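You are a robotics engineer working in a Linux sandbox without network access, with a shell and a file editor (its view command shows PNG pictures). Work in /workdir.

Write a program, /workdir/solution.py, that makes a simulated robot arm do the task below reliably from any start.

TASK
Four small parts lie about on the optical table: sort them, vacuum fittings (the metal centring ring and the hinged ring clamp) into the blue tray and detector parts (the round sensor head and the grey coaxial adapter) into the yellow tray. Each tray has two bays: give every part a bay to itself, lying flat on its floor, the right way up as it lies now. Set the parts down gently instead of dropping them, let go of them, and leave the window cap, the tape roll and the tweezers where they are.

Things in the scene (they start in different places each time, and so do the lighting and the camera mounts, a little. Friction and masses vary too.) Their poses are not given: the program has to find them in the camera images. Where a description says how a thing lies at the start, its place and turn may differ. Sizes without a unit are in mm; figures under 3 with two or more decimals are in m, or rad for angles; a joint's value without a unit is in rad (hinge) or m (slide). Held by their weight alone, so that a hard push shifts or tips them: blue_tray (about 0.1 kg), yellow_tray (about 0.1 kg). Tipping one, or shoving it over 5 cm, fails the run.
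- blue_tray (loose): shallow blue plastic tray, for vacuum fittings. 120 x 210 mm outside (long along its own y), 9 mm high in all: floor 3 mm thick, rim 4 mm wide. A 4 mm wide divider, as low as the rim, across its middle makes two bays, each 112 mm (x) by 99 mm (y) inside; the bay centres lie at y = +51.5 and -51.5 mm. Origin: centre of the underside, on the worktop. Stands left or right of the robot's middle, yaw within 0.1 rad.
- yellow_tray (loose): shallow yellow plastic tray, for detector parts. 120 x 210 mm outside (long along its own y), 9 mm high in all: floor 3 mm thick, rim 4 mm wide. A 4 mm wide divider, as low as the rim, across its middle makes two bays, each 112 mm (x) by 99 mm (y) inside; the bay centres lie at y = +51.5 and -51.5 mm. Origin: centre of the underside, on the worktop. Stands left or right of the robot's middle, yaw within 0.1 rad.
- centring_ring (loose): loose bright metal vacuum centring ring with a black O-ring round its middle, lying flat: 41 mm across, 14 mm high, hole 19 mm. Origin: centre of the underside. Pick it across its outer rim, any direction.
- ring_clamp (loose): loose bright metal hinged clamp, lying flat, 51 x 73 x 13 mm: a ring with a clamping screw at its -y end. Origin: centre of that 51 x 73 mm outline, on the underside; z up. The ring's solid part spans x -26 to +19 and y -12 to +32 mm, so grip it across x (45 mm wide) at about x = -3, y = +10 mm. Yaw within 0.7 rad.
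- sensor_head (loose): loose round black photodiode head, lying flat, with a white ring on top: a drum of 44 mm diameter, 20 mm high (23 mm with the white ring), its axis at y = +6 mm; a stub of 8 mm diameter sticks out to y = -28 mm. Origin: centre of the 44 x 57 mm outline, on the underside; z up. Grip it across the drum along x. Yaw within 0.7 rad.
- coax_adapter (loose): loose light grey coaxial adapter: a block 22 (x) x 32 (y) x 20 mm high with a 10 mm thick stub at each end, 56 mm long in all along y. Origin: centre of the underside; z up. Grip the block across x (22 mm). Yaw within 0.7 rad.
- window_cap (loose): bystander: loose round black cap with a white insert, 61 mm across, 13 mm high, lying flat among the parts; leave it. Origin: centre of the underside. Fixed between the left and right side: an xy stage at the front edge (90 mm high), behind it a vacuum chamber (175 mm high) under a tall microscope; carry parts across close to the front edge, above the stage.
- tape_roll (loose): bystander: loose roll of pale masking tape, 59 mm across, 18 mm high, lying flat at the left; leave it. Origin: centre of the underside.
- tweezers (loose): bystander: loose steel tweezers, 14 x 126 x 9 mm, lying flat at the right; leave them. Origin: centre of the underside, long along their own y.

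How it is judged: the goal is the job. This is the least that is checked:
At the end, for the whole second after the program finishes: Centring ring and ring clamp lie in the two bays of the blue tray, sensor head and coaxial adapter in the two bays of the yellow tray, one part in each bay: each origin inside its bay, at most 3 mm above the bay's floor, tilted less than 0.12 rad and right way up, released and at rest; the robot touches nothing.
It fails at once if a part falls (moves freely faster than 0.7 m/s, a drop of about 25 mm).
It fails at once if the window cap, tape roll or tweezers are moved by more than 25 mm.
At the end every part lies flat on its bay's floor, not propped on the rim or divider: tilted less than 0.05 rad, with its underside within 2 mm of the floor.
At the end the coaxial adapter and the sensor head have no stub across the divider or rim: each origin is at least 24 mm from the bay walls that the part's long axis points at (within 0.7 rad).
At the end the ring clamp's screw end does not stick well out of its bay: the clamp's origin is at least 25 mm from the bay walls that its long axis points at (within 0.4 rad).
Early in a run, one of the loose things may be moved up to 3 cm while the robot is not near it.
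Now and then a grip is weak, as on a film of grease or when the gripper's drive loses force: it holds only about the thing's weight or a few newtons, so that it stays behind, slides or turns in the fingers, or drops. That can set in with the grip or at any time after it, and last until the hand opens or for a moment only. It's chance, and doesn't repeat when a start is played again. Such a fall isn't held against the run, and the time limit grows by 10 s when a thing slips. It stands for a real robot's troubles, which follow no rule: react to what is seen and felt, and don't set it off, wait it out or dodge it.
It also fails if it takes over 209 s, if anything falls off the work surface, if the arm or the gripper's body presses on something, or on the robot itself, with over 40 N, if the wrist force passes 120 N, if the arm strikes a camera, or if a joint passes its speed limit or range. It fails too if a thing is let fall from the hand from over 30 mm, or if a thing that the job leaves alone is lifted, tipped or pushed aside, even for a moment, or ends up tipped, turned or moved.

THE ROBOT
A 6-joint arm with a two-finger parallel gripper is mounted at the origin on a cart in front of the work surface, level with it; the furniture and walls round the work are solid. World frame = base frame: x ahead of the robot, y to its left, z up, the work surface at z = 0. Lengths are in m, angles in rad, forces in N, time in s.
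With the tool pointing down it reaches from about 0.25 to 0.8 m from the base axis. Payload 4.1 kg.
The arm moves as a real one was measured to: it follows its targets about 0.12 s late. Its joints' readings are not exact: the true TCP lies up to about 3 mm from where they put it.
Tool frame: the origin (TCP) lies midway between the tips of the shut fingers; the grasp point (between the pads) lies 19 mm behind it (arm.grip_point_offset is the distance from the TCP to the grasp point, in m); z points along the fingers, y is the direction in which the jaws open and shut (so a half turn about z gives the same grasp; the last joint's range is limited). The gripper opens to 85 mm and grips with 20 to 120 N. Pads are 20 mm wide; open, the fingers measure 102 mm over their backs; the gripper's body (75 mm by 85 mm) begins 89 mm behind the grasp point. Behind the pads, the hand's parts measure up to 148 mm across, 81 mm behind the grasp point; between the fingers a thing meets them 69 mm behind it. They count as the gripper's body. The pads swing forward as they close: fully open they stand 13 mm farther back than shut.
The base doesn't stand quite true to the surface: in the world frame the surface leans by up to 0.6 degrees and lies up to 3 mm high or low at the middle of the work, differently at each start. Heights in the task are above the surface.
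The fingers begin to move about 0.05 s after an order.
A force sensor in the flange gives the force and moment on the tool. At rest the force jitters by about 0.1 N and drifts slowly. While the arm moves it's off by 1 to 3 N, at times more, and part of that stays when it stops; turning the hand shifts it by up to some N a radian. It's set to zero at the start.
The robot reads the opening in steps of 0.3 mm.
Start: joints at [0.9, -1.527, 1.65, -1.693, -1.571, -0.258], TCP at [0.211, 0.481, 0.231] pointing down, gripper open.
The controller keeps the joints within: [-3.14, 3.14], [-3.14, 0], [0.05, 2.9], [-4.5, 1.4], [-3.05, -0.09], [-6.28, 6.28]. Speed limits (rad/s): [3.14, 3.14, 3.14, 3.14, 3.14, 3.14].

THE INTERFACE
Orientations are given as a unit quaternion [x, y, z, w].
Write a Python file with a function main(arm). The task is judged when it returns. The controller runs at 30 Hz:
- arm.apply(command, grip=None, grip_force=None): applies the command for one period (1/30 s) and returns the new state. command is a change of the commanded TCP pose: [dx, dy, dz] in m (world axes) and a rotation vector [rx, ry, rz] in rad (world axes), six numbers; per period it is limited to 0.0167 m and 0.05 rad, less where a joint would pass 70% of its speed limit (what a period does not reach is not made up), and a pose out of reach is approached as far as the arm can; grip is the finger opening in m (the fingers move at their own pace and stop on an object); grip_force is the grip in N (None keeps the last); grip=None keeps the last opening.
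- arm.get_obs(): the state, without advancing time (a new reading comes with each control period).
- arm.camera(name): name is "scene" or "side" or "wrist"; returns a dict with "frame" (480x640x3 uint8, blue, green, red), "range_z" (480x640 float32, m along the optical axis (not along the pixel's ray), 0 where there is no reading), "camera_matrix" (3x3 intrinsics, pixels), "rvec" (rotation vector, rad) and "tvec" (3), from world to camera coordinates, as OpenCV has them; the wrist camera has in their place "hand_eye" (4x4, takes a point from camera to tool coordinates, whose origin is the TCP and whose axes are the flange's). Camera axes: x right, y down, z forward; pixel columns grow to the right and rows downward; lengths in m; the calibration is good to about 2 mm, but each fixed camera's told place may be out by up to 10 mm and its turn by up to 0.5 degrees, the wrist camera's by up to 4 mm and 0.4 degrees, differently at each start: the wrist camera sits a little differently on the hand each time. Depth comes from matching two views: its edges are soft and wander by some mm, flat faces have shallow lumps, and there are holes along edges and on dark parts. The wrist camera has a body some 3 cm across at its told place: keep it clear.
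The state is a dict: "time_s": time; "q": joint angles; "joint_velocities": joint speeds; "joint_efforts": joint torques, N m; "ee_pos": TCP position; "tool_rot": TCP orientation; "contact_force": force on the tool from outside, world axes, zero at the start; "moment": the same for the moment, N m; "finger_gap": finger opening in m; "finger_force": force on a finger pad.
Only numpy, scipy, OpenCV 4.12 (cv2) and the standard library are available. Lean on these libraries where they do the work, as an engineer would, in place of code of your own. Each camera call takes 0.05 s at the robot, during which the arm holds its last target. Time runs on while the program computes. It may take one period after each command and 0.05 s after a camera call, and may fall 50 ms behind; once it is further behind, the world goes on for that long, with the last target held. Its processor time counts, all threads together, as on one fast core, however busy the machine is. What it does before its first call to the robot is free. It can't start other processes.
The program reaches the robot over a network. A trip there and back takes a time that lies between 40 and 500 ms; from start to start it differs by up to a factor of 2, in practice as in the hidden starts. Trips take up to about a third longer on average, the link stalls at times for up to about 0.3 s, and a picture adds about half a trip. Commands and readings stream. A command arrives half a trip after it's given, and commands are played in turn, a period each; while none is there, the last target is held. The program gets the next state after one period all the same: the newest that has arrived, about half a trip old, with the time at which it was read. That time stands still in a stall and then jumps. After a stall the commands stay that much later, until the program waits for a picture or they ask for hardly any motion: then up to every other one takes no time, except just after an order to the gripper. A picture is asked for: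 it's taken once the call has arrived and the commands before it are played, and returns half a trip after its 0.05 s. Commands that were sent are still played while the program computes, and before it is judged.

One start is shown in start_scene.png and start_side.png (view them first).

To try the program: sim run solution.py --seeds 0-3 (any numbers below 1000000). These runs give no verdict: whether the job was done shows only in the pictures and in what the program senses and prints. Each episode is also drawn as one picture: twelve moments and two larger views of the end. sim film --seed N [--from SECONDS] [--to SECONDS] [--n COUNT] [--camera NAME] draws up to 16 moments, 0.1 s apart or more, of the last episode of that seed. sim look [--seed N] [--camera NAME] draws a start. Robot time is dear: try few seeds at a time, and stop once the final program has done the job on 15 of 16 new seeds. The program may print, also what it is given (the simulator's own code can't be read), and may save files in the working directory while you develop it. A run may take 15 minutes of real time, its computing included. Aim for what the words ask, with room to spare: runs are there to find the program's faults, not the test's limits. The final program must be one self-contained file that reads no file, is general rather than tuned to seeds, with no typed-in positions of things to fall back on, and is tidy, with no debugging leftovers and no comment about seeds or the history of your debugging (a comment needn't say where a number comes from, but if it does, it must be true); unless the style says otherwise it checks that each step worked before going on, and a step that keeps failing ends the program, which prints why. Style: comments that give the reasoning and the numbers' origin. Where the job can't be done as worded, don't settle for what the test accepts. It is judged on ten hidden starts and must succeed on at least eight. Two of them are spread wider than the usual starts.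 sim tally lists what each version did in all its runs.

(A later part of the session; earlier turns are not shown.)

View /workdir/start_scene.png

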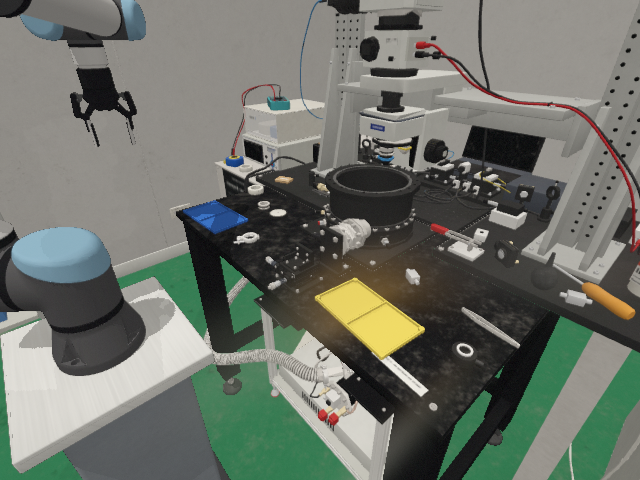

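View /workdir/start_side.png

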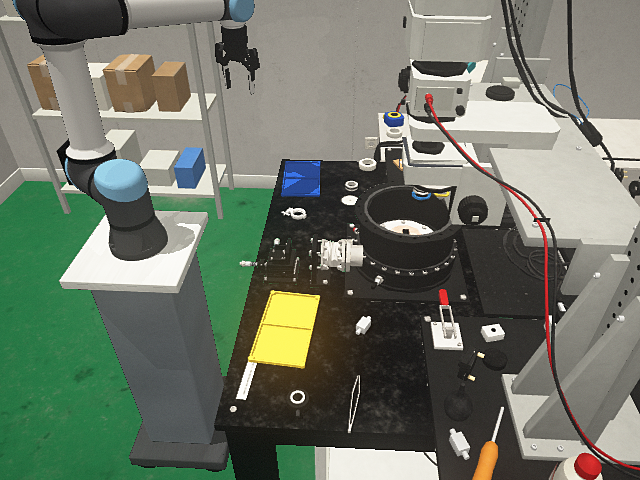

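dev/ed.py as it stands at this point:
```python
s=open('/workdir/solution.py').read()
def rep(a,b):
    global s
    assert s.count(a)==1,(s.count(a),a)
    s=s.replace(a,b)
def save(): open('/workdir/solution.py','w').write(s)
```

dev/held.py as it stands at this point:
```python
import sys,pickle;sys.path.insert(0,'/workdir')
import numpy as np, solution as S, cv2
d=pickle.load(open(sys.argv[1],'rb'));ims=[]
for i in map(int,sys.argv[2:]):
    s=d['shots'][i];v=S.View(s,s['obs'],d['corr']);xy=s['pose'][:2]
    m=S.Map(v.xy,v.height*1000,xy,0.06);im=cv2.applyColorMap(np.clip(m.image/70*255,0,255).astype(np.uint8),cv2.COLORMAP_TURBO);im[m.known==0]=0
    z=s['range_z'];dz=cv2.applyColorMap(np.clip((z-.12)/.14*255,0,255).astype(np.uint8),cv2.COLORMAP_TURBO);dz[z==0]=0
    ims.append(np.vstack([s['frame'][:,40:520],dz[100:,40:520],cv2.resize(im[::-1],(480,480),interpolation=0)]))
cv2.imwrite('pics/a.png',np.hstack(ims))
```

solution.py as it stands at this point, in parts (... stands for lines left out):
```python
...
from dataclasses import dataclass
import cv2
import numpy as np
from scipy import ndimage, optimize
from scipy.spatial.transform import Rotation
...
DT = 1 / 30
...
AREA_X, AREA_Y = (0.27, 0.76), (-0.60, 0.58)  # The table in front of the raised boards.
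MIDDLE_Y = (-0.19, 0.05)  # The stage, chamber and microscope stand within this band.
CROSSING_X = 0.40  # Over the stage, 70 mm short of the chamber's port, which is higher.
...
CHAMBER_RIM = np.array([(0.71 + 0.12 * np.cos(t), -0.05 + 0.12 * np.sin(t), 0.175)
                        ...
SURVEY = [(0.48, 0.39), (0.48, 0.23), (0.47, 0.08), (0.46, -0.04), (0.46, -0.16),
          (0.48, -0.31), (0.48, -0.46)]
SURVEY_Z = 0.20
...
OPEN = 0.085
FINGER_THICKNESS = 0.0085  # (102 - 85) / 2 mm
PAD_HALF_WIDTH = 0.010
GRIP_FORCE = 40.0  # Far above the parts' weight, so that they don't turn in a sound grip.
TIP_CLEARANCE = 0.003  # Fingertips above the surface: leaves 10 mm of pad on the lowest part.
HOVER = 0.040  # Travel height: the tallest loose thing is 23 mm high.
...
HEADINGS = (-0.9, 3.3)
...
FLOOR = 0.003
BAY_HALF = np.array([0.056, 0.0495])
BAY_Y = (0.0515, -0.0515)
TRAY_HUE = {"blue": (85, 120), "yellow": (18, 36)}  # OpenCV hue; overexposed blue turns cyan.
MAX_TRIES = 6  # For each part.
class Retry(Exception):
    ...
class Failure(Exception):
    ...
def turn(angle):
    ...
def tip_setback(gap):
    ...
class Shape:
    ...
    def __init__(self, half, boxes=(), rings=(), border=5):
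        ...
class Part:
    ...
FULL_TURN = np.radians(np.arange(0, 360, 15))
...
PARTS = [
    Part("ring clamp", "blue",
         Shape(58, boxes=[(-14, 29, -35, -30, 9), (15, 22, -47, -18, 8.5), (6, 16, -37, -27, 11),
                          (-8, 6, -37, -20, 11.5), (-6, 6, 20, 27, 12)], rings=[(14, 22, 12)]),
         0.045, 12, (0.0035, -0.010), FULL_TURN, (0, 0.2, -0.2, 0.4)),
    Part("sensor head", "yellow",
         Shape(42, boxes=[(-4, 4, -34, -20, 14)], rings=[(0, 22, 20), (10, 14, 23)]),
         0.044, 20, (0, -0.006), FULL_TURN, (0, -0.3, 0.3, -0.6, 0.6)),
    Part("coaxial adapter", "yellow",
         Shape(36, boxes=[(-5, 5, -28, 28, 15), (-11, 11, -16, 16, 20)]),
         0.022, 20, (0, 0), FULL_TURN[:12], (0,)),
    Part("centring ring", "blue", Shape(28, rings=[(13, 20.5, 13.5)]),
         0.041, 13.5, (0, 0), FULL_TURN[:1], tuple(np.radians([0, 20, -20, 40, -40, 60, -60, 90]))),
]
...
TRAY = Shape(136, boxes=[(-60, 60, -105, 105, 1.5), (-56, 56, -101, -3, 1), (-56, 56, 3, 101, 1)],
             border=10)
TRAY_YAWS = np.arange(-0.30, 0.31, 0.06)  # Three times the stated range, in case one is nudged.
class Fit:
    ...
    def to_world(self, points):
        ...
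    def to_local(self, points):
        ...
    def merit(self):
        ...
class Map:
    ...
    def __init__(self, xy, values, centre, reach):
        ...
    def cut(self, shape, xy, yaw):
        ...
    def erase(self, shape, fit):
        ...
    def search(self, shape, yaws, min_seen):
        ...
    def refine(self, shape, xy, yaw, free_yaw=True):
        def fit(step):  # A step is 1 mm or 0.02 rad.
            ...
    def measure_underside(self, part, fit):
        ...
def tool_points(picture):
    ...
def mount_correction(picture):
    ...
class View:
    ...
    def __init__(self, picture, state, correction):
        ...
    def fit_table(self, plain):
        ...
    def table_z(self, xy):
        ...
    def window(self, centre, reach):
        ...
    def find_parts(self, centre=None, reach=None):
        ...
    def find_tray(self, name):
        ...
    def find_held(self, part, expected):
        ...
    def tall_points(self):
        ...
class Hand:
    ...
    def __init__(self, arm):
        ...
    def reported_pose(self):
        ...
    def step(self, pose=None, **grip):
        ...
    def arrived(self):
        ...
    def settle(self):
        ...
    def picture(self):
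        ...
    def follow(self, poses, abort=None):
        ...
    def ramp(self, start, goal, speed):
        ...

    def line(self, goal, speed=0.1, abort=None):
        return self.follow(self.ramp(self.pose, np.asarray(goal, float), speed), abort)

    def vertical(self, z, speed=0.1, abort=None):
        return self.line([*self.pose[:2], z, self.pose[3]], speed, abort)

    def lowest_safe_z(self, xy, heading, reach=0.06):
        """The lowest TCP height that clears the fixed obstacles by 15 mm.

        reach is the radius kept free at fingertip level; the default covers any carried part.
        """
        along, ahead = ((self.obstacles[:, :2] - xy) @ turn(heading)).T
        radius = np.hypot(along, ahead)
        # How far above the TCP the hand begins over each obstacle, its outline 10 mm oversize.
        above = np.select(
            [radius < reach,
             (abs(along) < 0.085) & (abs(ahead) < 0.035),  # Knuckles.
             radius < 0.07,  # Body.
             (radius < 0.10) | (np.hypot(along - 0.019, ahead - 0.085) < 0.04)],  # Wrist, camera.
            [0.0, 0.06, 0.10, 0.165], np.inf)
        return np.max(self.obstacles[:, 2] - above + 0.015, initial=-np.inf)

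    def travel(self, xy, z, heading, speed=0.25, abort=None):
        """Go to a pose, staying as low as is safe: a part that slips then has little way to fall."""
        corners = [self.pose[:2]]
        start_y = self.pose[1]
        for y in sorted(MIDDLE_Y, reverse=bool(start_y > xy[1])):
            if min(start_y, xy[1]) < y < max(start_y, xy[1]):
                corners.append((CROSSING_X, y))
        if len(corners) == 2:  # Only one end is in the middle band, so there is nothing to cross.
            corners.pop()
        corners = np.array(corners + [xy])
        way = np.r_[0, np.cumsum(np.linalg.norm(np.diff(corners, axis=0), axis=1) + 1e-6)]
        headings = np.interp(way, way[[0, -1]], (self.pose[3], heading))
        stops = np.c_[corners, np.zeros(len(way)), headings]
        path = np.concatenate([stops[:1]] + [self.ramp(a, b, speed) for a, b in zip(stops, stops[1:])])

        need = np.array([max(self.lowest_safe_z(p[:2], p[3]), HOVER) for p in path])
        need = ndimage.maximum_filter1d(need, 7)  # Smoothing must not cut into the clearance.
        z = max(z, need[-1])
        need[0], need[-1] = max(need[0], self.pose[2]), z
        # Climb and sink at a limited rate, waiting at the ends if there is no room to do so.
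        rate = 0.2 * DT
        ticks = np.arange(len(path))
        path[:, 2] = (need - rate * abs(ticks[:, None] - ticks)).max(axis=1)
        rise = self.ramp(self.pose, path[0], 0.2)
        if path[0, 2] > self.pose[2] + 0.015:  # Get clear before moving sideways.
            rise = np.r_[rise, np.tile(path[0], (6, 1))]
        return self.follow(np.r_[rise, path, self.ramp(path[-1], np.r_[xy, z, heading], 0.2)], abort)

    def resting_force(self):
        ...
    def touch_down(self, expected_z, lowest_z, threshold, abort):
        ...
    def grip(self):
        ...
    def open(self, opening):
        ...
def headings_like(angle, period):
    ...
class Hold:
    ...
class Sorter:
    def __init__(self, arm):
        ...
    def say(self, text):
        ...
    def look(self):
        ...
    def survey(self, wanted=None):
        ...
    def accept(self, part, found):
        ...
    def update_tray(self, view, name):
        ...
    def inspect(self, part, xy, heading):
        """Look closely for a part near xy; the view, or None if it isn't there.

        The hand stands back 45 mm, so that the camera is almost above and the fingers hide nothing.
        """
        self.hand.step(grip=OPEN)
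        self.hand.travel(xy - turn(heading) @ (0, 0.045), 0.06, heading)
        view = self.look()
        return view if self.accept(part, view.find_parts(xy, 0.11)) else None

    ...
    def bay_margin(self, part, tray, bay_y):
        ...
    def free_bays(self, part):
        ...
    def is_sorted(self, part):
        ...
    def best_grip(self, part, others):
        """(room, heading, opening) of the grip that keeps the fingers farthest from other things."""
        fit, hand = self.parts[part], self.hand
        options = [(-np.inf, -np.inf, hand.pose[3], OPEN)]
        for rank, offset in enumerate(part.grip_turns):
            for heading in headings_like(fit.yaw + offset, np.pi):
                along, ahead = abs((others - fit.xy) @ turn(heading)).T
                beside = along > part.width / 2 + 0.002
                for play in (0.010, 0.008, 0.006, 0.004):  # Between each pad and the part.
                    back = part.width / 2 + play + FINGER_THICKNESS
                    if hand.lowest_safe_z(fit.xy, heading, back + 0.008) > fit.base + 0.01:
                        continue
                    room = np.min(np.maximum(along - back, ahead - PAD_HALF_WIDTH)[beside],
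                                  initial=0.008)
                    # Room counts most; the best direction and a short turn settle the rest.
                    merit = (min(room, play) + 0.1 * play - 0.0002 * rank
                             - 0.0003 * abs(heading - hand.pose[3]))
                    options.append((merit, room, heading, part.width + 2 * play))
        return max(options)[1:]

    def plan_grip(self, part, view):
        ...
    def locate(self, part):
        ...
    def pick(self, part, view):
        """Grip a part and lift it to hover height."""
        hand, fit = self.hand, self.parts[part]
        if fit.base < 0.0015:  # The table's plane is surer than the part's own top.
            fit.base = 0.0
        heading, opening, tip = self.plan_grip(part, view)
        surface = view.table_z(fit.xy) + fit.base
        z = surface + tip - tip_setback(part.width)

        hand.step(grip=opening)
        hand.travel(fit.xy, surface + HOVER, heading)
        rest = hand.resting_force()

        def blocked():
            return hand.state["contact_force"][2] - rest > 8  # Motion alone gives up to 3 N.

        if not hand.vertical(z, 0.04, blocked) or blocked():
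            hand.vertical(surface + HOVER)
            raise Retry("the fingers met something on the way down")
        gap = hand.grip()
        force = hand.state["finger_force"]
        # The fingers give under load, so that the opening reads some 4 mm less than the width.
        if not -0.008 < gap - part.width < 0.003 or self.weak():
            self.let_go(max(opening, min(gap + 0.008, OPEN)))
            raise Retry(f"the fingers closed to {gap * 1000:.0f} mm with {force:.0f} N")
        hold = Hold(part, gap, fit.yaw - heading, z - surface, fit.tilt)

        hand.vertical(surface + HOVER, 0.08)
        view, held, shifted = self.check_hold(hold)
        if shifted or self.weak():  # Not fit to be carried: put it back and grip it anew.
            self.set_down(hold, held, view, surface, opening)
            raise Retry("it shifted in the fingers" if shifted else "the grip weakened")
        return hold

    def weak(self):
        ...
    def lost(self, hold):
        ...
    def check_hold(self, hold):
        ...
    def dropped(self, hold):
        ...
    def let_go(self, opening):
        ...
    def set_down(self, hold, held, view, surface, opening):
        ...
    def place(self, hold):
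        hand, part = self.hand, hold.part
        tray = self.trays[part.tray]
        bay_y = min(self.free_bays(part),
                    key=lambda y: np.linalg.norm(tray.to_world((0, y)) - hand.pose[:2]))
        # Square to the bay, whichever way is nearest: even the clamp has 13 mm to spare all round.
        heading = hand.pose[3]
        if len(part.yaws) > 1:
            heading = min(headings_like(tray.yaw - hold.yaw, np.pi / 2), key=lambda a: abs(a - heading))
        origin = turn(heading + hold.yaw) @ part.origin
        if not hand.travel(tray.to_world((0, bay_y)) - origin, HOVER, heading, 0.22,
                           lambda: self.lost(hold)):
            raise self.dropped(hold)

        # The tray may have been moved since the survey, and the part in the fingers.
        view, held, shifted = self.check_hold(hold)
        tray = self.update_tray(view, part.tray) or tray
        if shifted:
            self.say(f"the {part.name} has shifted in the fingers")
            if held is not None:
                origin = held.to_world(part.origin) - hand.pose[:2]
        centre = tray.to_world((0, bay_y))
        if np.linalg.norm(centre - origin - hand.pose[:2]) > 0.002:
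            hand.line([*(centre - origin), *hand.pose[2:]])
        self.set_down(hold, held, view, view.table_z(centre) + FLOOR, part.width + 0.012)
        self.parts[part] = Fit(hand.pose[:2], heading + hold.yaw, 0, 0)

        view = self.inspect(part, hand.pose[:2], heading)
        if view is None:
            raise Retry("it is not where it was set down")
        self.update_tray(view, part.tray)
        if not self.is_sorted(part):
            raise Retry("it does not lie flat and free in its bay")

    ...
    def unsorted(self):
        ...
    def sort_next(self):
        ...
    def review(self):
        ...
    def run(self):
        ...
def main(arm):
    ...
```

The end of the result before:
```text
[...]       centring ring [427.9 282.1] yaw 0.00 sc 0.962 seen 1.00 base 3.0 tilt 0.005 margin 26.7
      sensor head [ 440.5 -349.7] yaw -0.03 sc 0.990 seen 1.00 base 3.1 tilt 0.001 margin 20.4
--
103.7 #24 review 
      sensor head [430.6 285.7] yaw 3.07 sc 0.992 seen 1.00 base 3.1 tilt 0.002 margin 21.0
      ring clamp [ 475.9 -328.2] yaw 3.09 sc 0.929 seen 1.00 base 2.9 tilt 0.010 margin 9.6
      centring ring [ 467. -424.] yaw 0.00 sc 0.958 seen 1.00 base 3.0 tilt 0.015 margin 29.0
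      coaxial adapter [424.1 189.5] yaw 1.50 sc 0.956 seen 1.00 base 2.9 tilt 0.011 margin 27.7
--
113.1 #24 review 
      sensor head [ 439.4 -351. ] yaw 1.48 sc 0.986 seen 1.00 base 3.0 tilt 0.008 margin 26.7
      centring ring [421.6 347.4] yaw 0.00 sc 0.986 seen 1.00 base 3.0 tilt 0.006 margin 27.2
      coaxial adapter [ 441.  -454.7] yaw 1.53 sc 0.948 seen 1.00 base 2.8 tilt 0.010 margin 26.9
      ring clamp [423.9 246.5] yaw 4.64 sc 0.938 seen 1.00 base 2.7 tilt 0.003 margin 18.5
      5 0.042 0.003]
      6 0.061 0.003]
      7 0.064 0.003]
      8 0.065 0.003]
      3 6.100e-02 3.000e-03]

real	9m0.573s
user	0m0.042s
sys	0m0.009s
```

```bash
cd /workdir; grep -h -m3 -B1 "no room" data/r217339_1414.txt data/r217583_1446.txt data/r217555_1454.txt; cat > dev/room.py <<'E'
import sys,pickle;sys.path.insert(0,'/workdir')
import numpy as np, solution as S, cv2,re
ims=[]
for f,k in(('217339_1414',0),('217583_1446',0),('217555_1454',0),('217555_1454',2)):
    T=open(f'data/r{f}.txt').read().split('\n');l=[T[i-2] for i,t in enumerate(T) if 'no room' in t][k];i=int(re.search(r'#(\d+)',l)[1])
    d=pickle.load(open(f'data/r{f}.pkl','rb'));s=d['shots'][i];v=S.View(s,s['obs'],d['corr'])
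    xy=s['pose'][:2]+S.turn(s['pose'][3])@(0,.045)
    m=S.Map(v.xy,v.height*1000,xy,0.06);a=m.image.copy()
    for p,ft in v.find_parts(xy,.11).items(): m.erase(p.shape,ft)
    g=lambda x:cv2.resize(cv2.applyColorMap(np.clip(x/20*255,0,255).astype(np.uint8),cv2.COLORMAP_TURBO)[::-1],(480,480),interpolation=0)
    ims.append(np.vstack([s['frame'][:,80:560],g(a),g(m.image)]))
cv2.imwrite('pics/a.png',np.hstack(ims))
E
python3 dev/room.py
```

View /workdir/pics/a.png

```text
16.4 #7 update_tray [ 485.4 -382.5] yaw -0.02 sc 0.979 seen 0.46 base 0.0 tilt 0.000
16.4 ** the coaxial adapter needs another try: there is no room for the fingers beside it
--
17.9 #8 update_tray [ 485.4 -382.6] yaw -0.03 sc 0.978 seen 0.46 base 0.0 tilt 0.000
17.9 ** the coaxial adapter needs another try: there is no room for the fingers beside it
--
84.4 #21 update_tray [ 485.6 -382.5] yaw -0.02 sc 0.971 seen 0.42 base 0.0 tilt 0.000
84.4 ** the coaxial adapter needs another try: there is no room for the fingers beside it
--
33.7 #11 update_tray None
33.7 ** the coaxial adapter needs another try: there is no room for the fingers beside it
--
35.0 #12 update_tray None
35.0 ** the coaxial adapter needs another try: there is no room for the fingers beside it
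--
87.4 #22 update_tray None
87.4 ** the coaxial adapter needs another try: there is no room for the fingers beside it
--
34.4 #11 update_tray None
34.4 ** the sensor head needs another try: there is no room for the fingers beside it
--
35.6 #12 update_tray None
35.6 ** the sensor head needs another try: there is no room for the fingers beside it
--
55.2 #17 update_tray None
55.2 ** the coaxial adapter needs another try: there is no room for the fingers beside it
```

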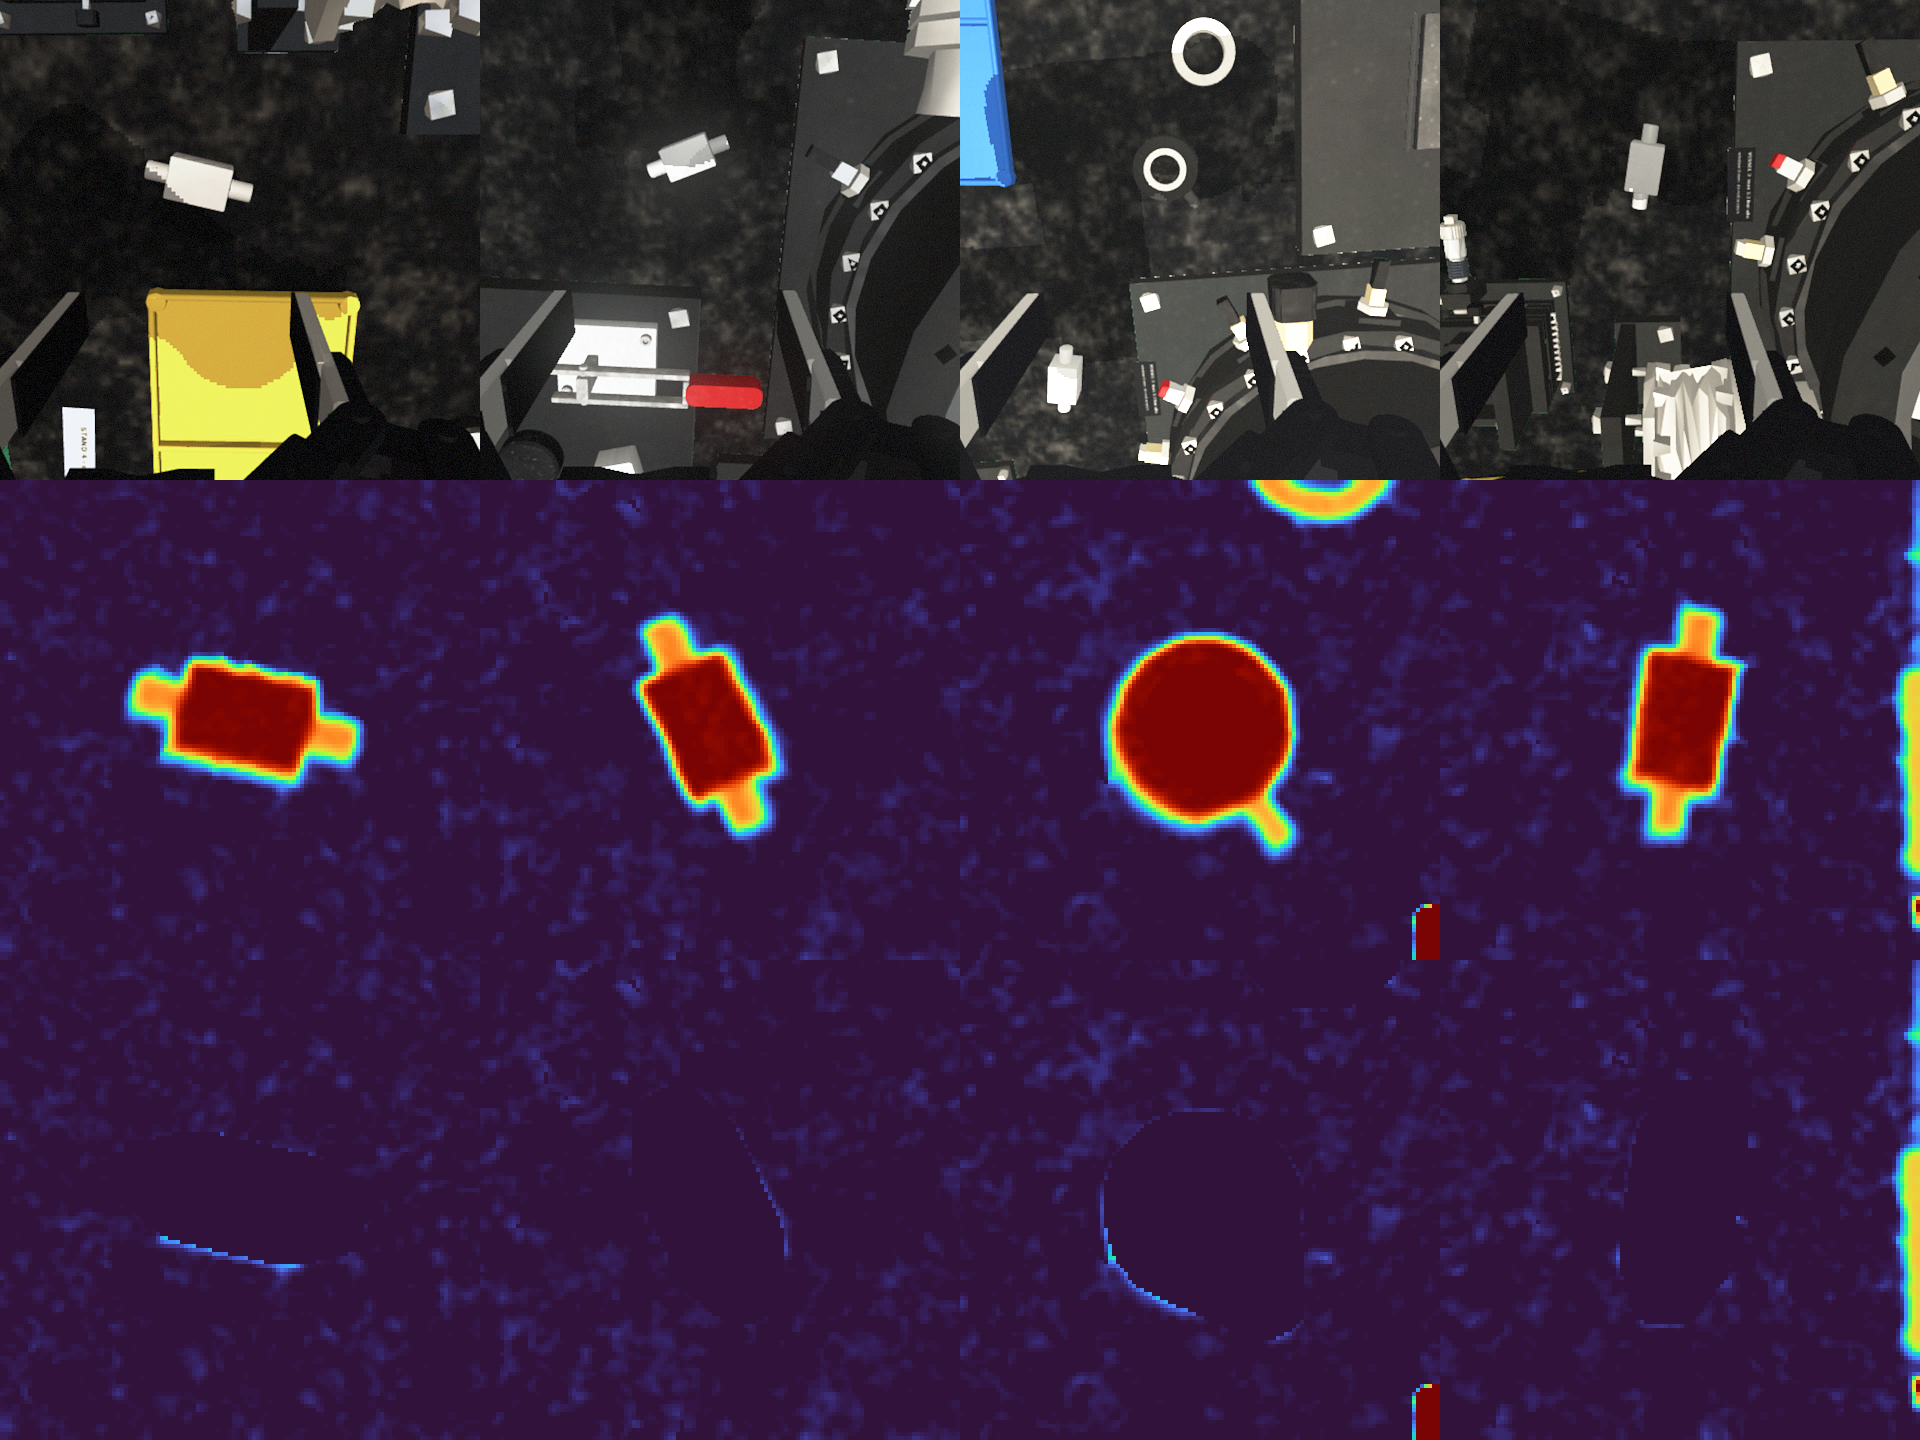

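```bash
cd /workdir; python3 - <<'E'
import sys;sys.path.insert(0,'dev')
from ed import *
import ed
a=ed.s.index("    def lowest_safe_z(");b=ed.s.index("        corners = [self.pose[:2]]")
ed.s=ed.s[:a]+'''    def lowest_safe_z(self, xy, heading, opening, load=0.0, margin=0.010):
        """The lowest TCP height at which the hand clears the fixed obstacles.

        load is the radius of a carried part.  The hand is taken as a stack of blocks with the
        task's sizes, grown by the margin; its knuckles draw in as it closes.
        """
        along, ahead = ((self.obstacles[:, :2] - xy) @ turn(heading)).T

        def under(half_along, half_ahead):
            return (abs(along) < half_along + margin) & (abs(ahead) < half_ahead + margin)

        back = opening / 2 + FINGER_THICKNESS
        blocks = [  # Which obstacles are under a block, and how far above the TCP it begins.
            (under(back, PAD_HALF_WIDTH) | (np.hypot(along, ahead) < load + margin), 0.0),
            (under(back + 0.012, 0.014), 0.050),  # Finger links.
            (under(0.047 + 0.32 * opening, 0.020), 0.080),  # Knuckles.
            (under(0.0425, 0.0375), 0.108),  # Body.
            (np.hypot(along - 0.019, ahead - 0.085) < 0.025 + margin, 0.168),  # Camera.
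        ]
        above = np.select(*zip(*blocks), np.inf)
        return np.max(self.obstacles[:, 2] - above + margin, initial=-np.inf)

    def travel(self, xy, z, heading, speed=0.25, opening=OPEN, load=0.0, abort=None):
        """Go to a pose, staying as low as is safe: a part that slips then has little way to fall."""
'''+ed.s[b:]
rep("need = np.array([max(self.lowest_safe_z(p[:2], p[3]), HOVER) for p in path])",
    "need = np.array([max(self.lowest_safe_z(p[:2], p[3], opening, load, 0.015), HOVER)\n                         for p in path])")
rep("load=0.0, margin=0.010):","load, margin):")
rep('''                    if hand.lowest_safe_z(fit.xy, heading, back + 0.008) > fit.base + 0.01:
                        continue
''','''                    opening = part.width + 2 * play
                    # 8 mm of margin is the least that covers the obstacle map's 10 mm squares.
                    wide, tight = (hand.lowest_safe_z(fit.xy, heading, opening, 0, margin) < fit.base
                                   for margin in (0.015, 0.008))
                    if not tight:
                        continue
''')
rep('''(min(room, play) + 0.1 * play - 0.0002 * rank
''','''(min(room, play) + 0.1 * play + 0.005 * wide - 0.0002 * rank
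''')
rep("options.append((merit, room, heading, part.width + 2 * play))","options.append((merit, room, heading, opening))")
rep("        self.hand.step(grip=OPEN)\n        self.hand.travel(xy -","        self.hand.travel(xy -")
rep("hand.travel(fit.xy, surface + HOVER, heading)","hand.travel(fit.xy, surface + HOVER, heading, opening=opening)")
rep('''HOVER, heading, 0.22,
                           lambda: self.lost(hold)):''','''HOVER, heading, 0.22, part.width,
                           np.hypot(*part.shape.cells.T).max(), lambda: self.lost(hold)):''')
rep("(np.hypot(along, ahead) < load + margin)","(np.hypot(along, ahead) < load + margin)")
save()
E
cat > dev/replan.py <<'E'
import sys,pickle,glob;sys.path.insert(0,'/workdir')
import numpy as np, solution as S, re
for f in sorted(glob.glob('data/r*.txt')):
    T=open(f).read().split('\n');d=pickle.load(open(f[:-3]+'pkl','rb'));done=set()
    for l in T:
        m=re.search(r'#(\d+) inspect (.*) True',l)
        if not m or m[2] in done: continue
        done.add(m[2]);s=d['shots'][int(m[1])];v=S.View(s,s['obs'],d['corr'])
        so=S.Sorter.__new__(S.Sorter);h=so.hand=S.Hand.__new__(S.Hand);h.pose=s['pose'];h.obstacles=d['obstacles']
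        so.parts=v.find_parts(s['pose'][:2]+S.turn(s['pose'][3])@(0,.045),.11);p=[p for p in S.PARTS if p.name==m[2]][0];ft=so.parts[p]
        try:
            a,o,t=so.plan_grip(p,v);mm=max([k for k in range(0,41) if h.lowest_safe_z(ft.xy,a,o,0,k/1000)<0])
            print(f[-8:-4],'%-16s'%p.name,ft.xy.round(3),'a %.2f open %.3f tip %.3f margin %d'%(a,o,t,mm))
        except S.Retry: print(f[-8:-4],p.name,ft.xy,ft.yaw,'NO ROOM',[(round(a,2),max([k for k in range(-20,41) if h.lowest_safe_z(ft.xy,a,p.width+.008,0,k/1000)<0])) for a in S.headings_like(ft.yaw,np.pi)])
E
python3 dev/replan.py
```

```text
1414 coaxial adapter  [ 0.459 -0.212] a 1.35 open 0.030 tip 0.003 margin 8
1414 centring ring    [0.472 0.078] a 0.00 open 0.061 tip 0.003 margin 40
1414 sensor head      [0.482 0.16 ] a -0.79 open 0.064 tip 0.003 margin 40
1414 ring clamp       [0.612 0.34 ] a 0.61 open 0.065 tip 0.003 margin 40
1412 ring clamp       [ 0.629 -0.307] a -0.13 open 0.065 tip 0.003 margin 37
1412 centring ring    [ 0.457 -0.217] a 0.00 open 0.061 tip 0.003 margin 29
1412 sensor head      [0.433 0.027] a 1.42 open 0.064 tip 0.003 margin 20
1412 coaxial adapter  [0.637 0.323] a 0.16 open 0.042 tip 0.003 margin 40
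1411 centring ring    [ 0.523 -0.449] a 0.00 open 0.061 tip 0.003 margin 40
1411 sensor head      [ 0.649 -0.278] a 0.58 open 0.064 tip 0.003 margin 25
1411 ring clamp       [0.568 0.219] a 0.18 open 0.065 tip 0.003 margin 40
1411 coaxial adapter  [0.566 0.339] a -0.36 open 0.042 tip 0.003 margin 40
1413 sensor head      [ 0.612 -0.352] a -0.32 open 0.064 tip 0.003 margin 40
1413 centring ring    [0.407 0.123] a 0.00 open 0.061 tip 0.003 margin 40
1413 coaxial adapter  [0.536 0.179] a -0.78 open 0.042 tip 0.003 margin 40
1413 ring clamp       [0.56  0.306] a 0.55 open 0.065 tip 0.003 margin 40
1454 ring clamp       [ 0.527 -0.266] a 0.58 open 0.065 tip 0.003 margin 40
1454 sensor head      [0.597 0.191] a 1.22 open 0.064 tip 0.003 margin 26
1454 centring ring    [0.628 0.263] a 0.00 open 0.061 tip 0.003 margin 40
1454 coaxial adapter  [0.503 0.032] a -0.17 open 0.042 tip 0.003 margin 21
1446 ring clamp       [ 0.534 -0.333] a 1.65 open 0.065 tip 0.003 margin 40
1446 coaxial adapter [ 0.6418034  -0.25934282] 0.4296514569266453 NO ROOM [(np.float64(0.43), 4)]
1446 centring ring    [0.481 0.15 ] a 3.14 open 0.061 tip 0.003 margin 40
1446 sensor head      [0.609 0.336] a 1.78 open 0.064 tip 0.003 margin 40
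1465 coaxial adapter  [ 0.633 -0.342] a 2.21 open 0.042 tip 0.003 margin 40
1465 ring clamp       [0.451 0.01 ] a 2.66 open 0.065 tip 0.003 margin 27
1465 centring ring    [ 0.592 -0.242] a 3.14 open 0.061 tip 0.003 margin 40
1465 sensor head      [0.54 0.44] a 2.40 open 0.064 tip 0.003 margin 40
1462 ring clamp       [ 0.646 -0.295] a 0.96 open 0.065 tip 0.003 margin 40
1462 centring ring    [0.529 0.166] a 0.00 open 0.061 tip 0.003 margin 36
1462 sensor head      [0.536 0.314] a 1.98 open 0.064 tip 0.003 margin 40
1462 coaxial adapter  [0.568 0.257] a 2.13 open 0.042 tip 0.003 margin 40
```

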